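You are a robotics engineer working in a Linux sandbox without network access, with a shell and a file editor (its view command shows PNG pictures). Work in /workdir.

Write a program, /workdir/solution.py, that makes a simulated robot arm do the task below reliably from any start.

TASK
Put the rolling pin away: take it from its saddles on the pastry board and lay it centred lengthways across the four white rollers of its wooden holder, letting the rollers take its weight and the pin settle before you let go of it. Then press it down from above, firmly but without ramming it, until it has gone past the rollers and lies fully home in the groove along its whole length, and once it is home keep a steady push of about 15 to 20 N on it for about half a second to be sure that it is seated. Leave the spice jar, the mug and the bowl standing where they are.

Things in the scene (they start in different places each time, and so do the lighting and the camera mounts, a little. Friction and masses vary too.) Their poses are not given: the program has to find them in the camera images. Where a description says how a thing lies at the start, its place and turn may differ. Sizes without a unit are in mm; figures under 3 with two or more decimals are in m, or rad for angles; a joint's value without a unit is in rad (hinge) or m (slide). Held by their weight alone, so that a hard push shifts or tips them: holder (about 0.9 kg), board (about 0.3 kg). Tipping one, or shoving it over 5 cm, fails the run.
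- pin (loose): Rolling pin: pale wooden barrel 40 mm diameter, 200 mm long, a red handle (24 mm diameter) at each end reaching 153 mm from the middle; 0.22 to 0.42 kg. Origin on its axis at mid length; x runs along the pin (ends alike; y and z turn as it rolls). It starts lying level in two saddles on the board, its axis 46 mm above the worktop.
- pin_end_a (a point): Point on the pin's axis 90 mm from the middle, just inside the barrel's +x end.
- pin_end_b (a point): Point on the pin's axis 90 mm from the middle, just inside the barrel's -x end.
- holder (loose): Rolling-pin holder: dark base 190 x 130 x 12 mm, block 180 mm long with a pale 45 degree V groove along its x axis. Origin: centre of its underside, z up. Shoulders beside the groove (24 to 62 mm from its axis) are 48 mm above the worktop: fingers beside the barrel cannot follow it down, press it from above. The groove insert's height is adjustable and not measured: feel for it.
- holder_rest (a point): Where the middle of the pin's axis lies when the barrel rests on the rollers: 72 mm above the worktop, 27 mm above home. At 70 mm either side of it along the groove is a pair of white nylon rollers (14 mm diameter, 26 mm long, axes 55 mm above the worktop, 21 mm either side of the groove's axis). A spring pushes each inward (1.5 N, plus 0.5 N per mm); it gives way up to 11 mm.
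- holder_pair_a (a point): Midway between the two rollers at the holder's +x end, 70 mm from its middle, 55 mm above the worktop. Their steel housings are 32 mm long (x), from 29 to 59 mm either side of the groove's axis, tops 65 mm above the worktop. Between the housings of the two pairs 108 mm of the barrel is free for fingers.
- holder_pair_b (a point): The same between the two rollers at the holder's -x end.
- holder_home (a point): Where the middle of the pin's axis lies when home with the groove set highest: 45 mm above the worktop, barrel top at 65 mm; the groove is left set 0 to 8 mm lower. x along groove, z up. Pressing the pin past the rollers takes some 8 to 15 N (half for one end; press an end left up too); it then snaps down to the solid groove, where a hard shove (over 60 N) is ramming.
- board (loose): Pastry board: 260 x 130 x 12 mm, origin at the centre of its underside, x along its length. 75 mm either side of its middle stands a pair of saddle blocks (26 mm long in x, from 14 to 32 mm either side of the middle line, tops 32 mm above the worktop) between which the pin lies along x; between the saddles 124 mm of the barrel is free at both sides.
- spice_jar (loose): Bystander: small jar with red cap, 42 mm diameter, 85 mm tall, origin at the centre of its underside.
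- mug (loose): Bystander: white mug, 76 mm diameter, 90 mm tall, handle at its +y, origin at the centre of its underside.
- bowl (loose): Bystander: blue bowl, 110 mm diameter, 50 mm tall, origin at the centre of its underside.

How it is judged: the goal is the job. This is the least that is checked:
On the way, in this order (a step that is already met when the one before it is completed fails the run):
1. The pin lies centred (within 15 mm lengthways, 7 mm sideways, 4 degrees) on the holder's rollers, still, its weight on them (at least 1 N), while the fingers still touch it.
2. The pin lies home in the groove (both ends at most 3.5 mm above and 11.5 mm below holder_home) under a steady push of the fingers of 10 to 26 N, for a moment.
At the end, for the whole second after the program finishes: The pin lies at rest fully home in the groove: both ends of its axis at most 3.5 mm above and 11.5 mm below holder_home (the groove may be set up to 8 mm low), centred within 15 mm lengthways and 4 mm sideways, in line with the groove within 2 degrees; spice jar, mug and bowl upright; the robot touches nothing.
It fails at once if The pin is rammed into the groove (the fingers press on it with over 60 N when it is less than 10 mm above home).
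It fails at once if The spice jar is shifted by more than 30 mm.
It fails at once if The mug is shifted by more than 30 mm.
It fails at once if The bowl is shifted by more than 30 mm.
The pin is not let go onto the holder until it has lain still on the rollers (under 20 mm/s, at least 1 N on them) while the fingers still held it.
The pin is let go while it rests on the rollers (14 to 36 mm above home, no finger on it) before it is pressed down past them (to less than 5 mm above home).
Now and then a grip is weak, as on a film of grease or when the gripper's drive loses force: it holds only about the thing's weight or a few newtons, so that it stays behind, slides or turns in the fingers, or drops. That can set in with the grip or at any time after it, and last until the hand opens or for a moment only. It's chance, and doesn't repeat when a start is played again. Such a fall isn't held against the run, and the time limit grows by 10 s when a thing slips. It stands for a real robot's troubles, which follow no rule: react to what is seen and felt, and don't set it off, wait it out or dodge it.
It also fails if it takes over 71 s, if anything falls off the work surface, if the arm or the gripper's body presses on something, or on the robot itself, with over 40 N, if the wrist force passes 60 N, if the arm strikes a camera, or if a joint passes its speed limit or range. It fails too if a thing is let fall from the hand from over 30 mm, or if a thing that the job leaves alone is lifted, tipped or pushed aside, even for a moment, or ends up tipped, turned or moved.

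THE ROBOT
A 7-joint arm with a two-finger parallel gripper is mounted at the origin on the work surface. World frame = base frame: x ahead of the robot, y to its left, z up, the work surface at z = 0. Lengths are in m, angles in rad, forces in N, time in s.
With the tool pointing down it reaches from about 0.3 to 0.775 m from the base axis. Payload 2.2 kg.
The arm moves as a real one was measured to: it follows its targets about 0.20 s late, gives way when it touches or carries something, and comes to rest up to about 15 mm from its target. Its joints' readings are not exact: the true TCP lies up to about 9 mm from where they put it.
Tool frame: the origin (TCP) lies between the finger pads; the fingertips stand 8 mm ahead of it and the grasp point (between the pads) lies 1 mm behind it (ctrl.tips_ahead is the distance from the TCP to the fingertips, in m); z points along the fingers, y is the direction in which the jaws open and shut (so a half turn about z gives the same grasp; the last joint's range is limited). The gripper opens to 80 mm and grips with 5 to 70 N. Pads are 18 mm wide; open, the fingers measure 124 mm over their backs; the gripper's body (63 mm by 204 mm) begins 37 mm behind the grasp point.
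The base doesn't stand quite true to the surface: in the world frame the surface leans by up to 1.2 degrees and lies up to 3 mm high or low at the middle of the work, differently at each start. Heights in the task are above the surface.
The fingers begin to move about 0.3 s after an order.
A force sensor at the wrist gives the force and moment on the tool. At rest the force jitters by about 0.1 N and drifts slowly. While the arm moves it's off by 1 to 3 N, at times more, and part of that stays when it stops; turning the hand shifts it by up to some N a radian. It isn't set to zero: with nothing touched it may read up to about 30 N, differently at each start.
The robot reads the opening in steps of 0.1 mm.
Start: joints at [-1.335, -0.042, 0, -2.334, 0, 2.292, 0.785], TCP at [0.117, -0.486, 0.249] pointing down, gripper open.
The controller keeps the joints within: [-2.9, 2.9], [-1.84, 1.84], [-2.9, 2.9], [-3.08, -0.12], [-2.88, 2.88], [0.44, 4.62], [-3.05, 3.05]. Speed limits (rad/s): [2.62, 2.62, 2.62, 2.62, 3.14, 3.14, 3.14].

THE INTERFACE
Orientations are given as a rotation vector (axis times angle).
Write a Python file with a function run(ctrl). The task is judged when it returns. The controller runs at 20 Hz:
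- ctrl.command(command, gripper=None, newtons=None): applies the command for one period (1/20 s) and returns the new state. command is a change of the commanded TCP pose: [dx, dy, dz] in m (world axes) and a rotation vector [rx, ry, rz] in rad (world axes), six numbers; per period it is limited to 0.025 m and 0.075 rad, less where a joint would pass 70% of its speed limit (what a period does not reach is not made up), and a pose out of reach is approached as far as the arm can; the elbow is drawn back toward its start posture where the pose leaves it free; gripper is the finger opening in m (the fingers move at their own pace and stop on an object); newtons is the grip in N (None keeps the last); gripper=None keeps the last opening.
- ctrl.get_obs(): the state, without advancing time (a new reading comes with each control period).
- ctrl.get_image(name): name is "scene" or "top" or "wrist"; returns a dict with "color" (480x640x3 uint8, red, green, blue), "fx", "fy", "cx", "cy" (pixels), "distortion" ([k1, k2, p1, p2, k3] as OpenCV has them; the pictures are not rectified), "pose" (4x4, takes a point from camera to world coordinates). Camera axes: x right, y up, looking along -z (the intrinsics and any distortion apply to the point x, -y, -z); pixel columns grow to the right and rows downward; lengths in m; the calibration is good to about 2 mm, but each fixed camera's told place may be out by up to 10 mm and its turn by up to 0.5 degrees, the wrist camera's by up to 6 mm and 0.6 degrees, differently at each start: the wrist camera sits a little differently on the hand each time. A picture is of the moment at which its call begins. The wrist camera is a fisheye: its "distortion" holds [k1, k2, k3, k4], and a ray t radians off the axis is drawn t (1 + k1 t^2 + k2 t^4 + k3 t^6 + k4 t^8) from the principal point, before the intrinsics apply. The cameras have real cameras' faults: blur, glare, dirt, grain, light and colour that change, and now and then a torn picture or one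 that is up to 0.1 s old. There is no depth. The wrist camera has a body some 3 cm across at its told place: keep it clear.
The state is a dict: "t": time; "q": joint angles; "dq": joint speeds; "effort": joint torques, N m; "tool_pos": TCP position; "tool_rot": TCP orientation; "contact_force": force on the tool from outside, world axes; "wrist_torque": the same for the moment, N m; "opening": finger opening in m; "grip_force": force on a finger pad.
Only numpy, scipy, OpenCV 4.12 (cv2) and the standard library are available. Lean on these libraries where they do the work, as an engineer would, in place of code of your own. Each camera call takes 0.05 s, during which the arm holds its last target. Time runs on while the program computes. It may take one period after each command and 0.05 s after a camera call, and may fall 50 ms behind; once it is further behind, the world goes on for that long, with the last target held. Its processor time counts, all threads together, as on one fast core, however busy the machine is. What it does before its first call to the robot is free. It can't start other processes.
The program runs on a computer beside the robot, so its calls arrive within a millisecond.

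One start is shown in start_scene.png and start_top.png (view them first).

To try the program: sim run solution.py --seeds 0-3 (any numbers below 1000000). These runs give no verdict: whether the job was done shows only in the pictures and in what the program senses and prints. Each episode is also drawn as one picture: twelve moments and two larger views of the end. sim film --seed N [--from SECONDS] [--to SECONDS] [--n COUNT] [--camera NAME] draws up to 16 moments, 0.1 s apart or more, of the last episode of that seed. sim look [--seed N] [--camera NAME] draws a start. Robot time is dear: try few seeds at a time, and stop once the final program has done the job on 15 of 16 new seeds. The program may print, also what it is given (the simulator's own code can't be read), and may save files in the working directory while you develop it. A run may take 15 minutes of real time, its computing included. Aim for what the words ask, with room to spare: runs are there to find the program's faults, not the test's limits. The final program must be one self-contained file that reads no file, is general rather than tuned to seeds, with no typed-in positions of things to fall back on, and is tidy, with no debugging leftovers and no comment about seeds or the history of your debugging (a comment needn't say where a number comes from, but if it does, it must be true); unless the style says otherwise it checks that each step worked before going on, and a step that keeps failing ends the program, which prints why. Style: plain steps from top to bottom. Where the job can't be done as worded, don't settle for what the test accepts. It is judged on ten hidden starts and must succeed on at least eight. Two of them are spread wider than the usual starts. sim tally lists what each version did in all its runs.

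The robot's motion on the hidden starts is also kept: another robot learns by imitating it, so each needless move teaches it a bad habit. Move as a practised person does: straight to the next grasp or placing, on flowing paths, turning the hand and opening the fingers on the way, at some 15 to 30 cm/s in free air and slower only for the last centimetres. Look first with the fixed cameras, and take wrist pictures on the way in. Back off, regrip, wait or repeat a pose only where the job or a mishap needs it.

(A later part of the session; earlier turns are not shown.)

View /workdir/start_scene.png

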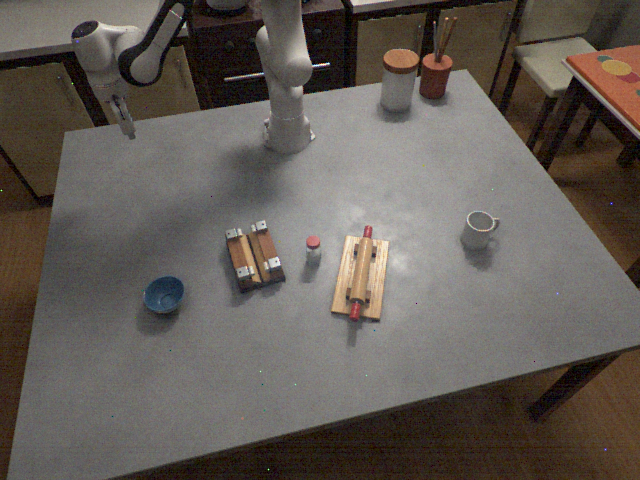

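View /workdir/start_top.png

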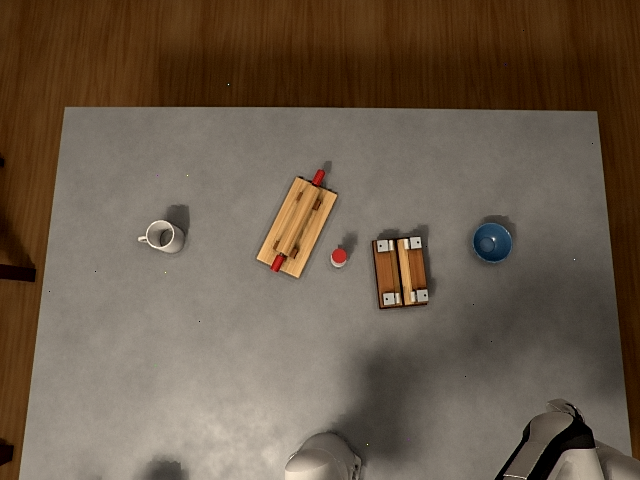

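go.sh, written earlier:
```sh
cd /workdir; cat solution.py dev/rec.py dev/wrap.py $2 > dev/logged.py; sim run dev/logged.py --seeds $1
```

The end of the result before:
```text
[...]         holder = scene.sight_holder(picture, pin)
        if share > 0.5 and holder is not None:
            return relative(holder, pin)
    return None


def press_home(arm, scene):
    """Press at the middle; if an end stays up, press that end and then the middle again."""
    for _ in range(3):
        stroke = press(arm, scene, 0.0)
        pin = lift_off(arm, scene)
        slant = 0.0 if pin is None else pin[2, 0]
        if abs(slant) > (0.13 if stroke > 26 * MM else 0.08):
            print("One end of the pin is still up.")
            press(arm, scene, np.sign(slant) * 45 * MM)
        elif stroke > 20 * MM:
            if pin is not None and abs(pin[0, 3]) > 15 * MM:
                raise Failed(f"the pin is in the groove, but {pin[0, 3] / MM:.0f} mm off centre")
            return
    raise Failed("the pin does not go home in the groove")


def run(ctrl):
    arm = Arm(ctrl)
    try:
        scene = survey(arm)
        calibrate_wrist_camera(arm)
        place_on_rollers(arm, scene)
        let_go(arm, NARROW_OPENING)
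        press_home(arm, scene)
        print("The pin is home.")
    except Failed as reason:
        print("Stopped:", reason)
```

```bash
cd /workdir; sh dev/go.sh 9 | grep -v printed; sim film --seed 9 --from 5.5 --to 14 --n 8 --camera wrist
```

```text
seed 9: ran (16.16 s, 0.06 s of it while the program computed)
  peaks (forces smoothed over 0.04 s; joint_speed as a share of its limit): {'wrist_N': 23.03, 'joint_speed': 0.23}
    0.10 choose_grasp [ 0.  0.  0. -0.  0.  0.]
    4.25 grip_pin [-1.5  0.  -1.4 -0.   0.4 -0. ]
    7.40 carry [ -5.8072  -2.9819 -11.4136]
    8.25 set_down True
    8.30 centred_on_rollers (True, [1.9, 1.6, 0.0], np.float64(0.4))
    13.75 press 0.0322
    14.86 lift_off [ 5.4  0.1 35.2  0.  -1.1 -0.1]
    The pin is home.
    landing mm/s [23. 27. 30. 31.] Fmax 20.9 rollers 6.2 hold [16.7 18.3] side 6.0
    run_510_724
seed 9 drawn, picture: /workdir/pics/film_40_9.png
1 run
picture: /workdir/pics/part_0_9.png
```

View /workdir/pics/film_40_9.png

View /workdir/pics/part_0_9.png

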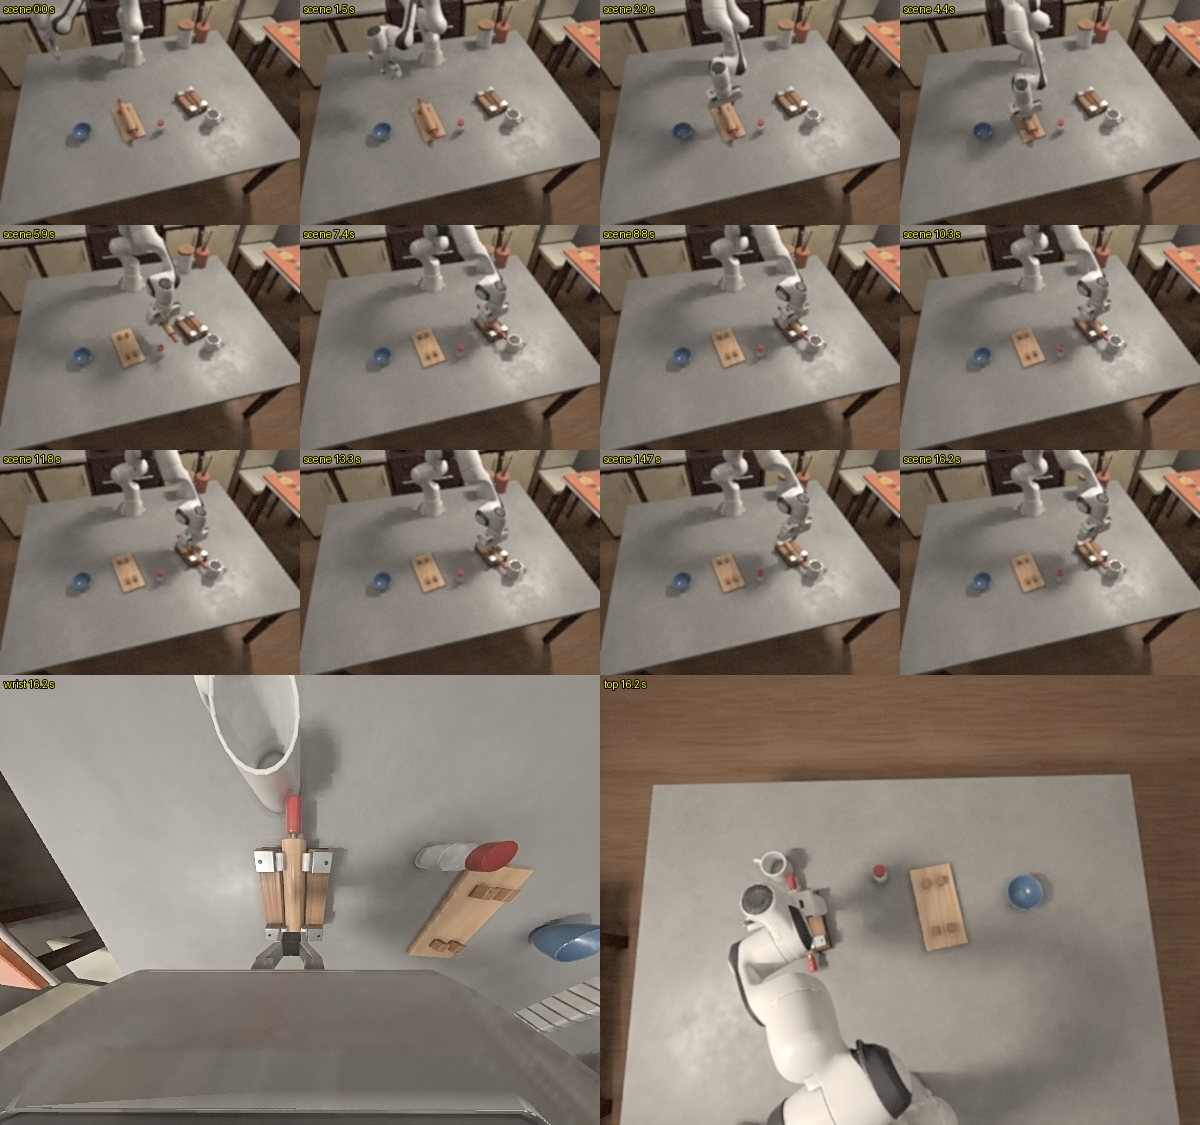

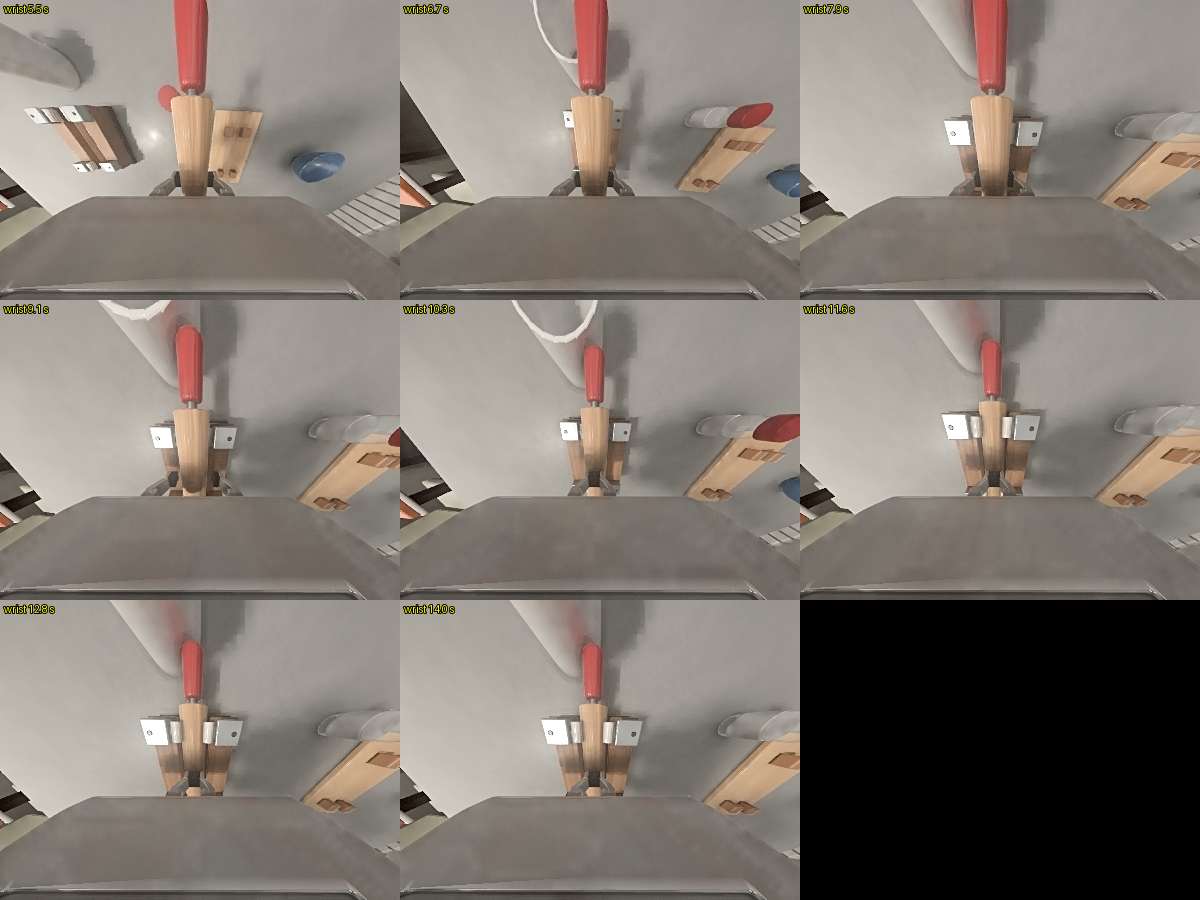

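```bash
cd /workdir; python3 - <<'E'
import sys,pickle; sys.path.insert(0,'dev'); sys.path.insert(0,'.')
from draw import *; import solution as S
d=pickle.load(open('data/run_510_724.pkl','rb'))
out=[]
N=[n for n in d['notes'] if n[1]=='holder']
H=N[-1][3]
xs=np.arange(.27,.05,-.0005); ys=np.arange(.11,-.09,-.0005); X,Y=np.meshgrid(xs,ys,indexing='ij')
for n in (N[2],N[4],N[6],N[-1]):
    pic=S.Picture(d['ims'][n[0]][2],True); pic.frame=n[5]
    a=np.ascontiguousarray(np.exp(pic.log_colour(pic.project(S.apply(n[3],np.dstack([X,Y,0*X+.09]))))).clip(0,255).astype(np.uint8))
    for x in range(100,270,50): cv2.line(a,(0,(270-x)*2),(400,(270-x)*2),(0,0,255)); cv2.putText(a,str(x),(0,(270-x)*2),0,.5,(0,0,0))
    cv2.line(a,(220,0),(220,440),(0,0,255)); out.append(a)
cv2.imwrite('data/o.png',np.hstack(out)[:,:,::-1])
E
python3 dev/plot.py data/run_510_724.pkl 5 15
```

View /workdir/data/o.png

View /workdir/data/p.png

```bash
cd /workdir; sim film --seed 9 --from 0 --to 16 --n 2 --camera top; sim film --seed 9 --from 6.3 --to 7.8 --n 16 --camera wrist
```

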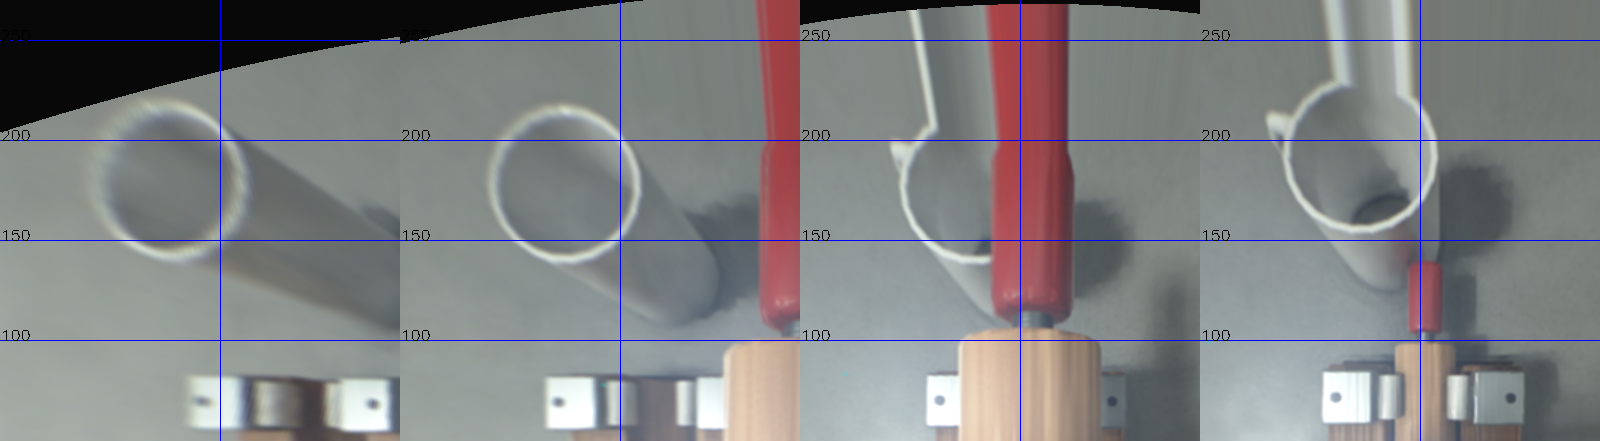

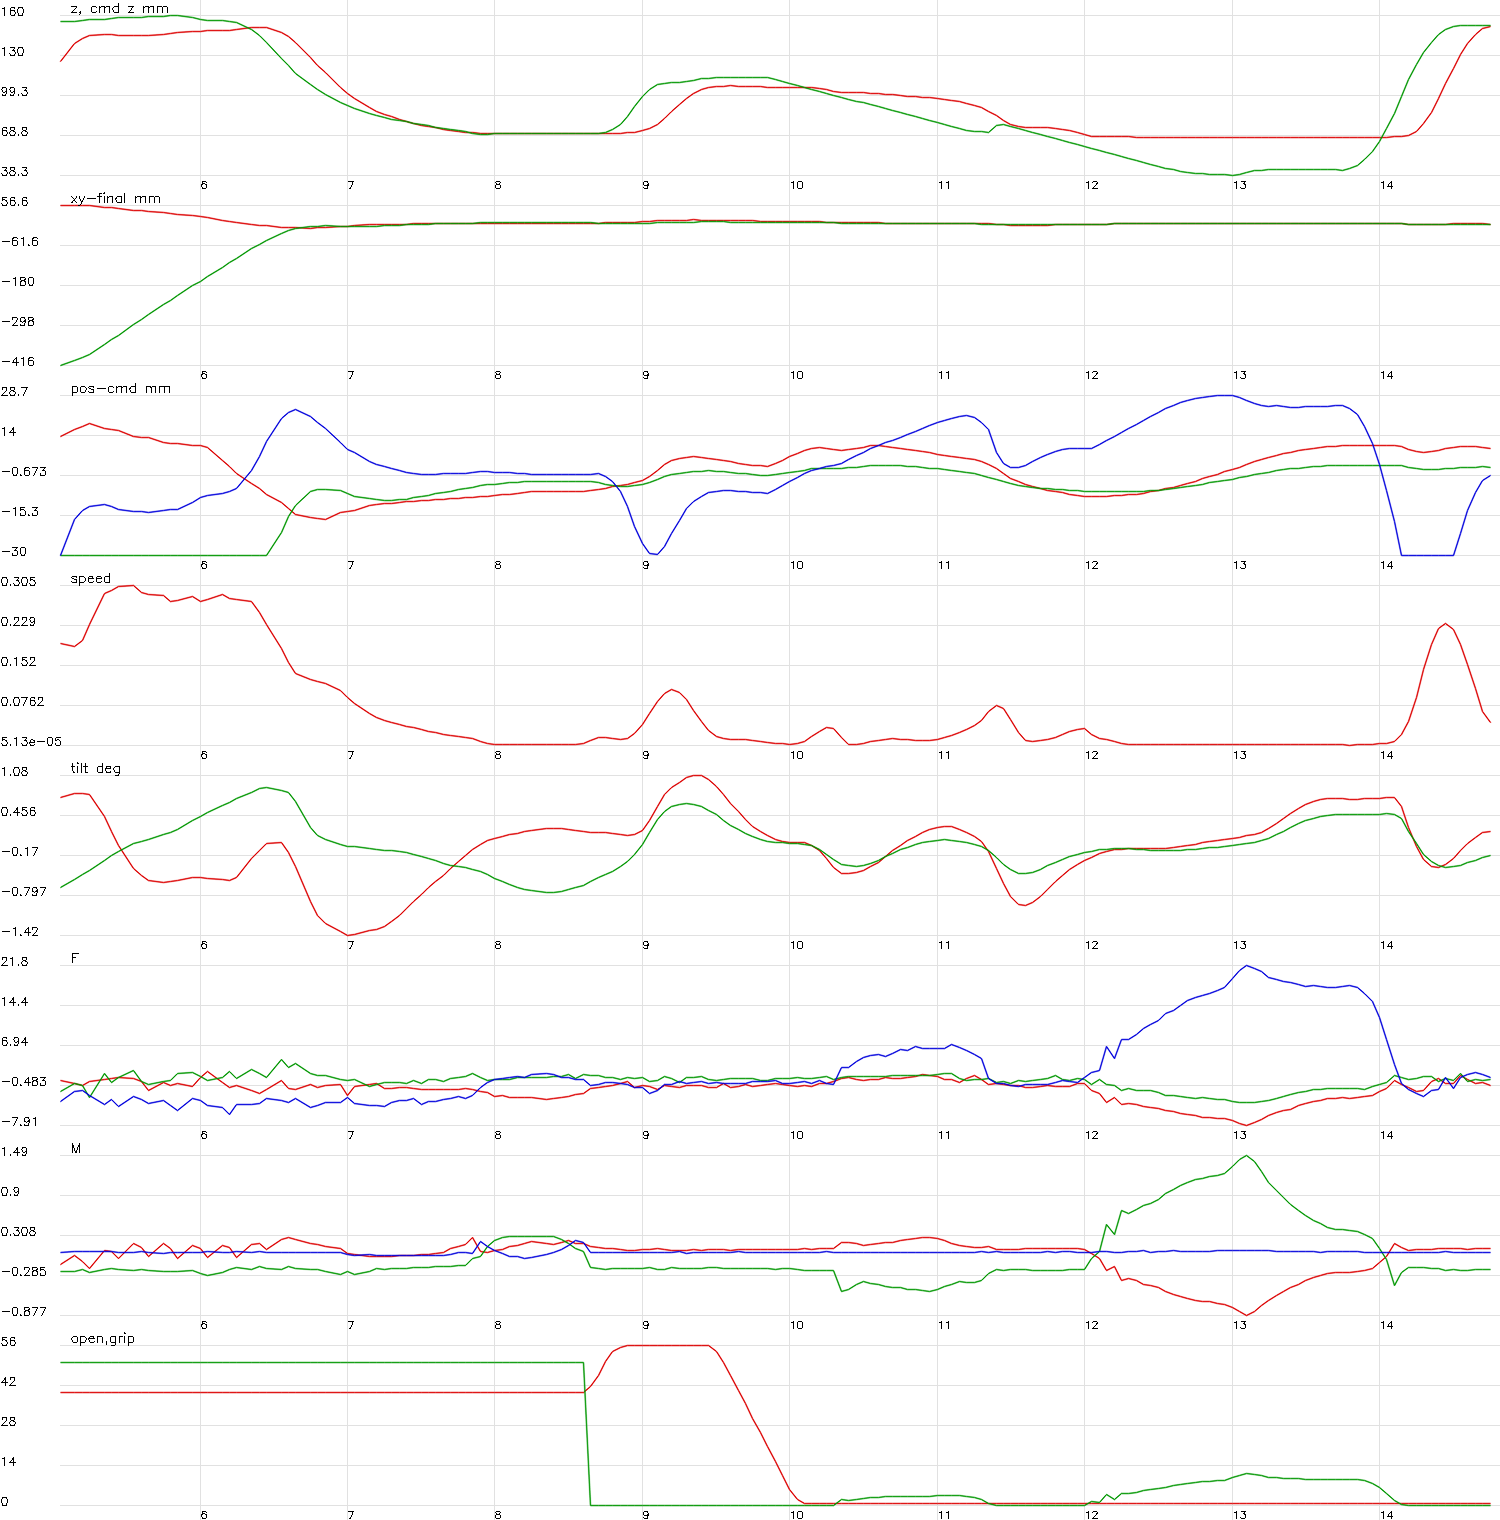

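```text
picture: /workdir/pics/part_1_9.png
picture: /workdir/pics/part_2_9.png
```

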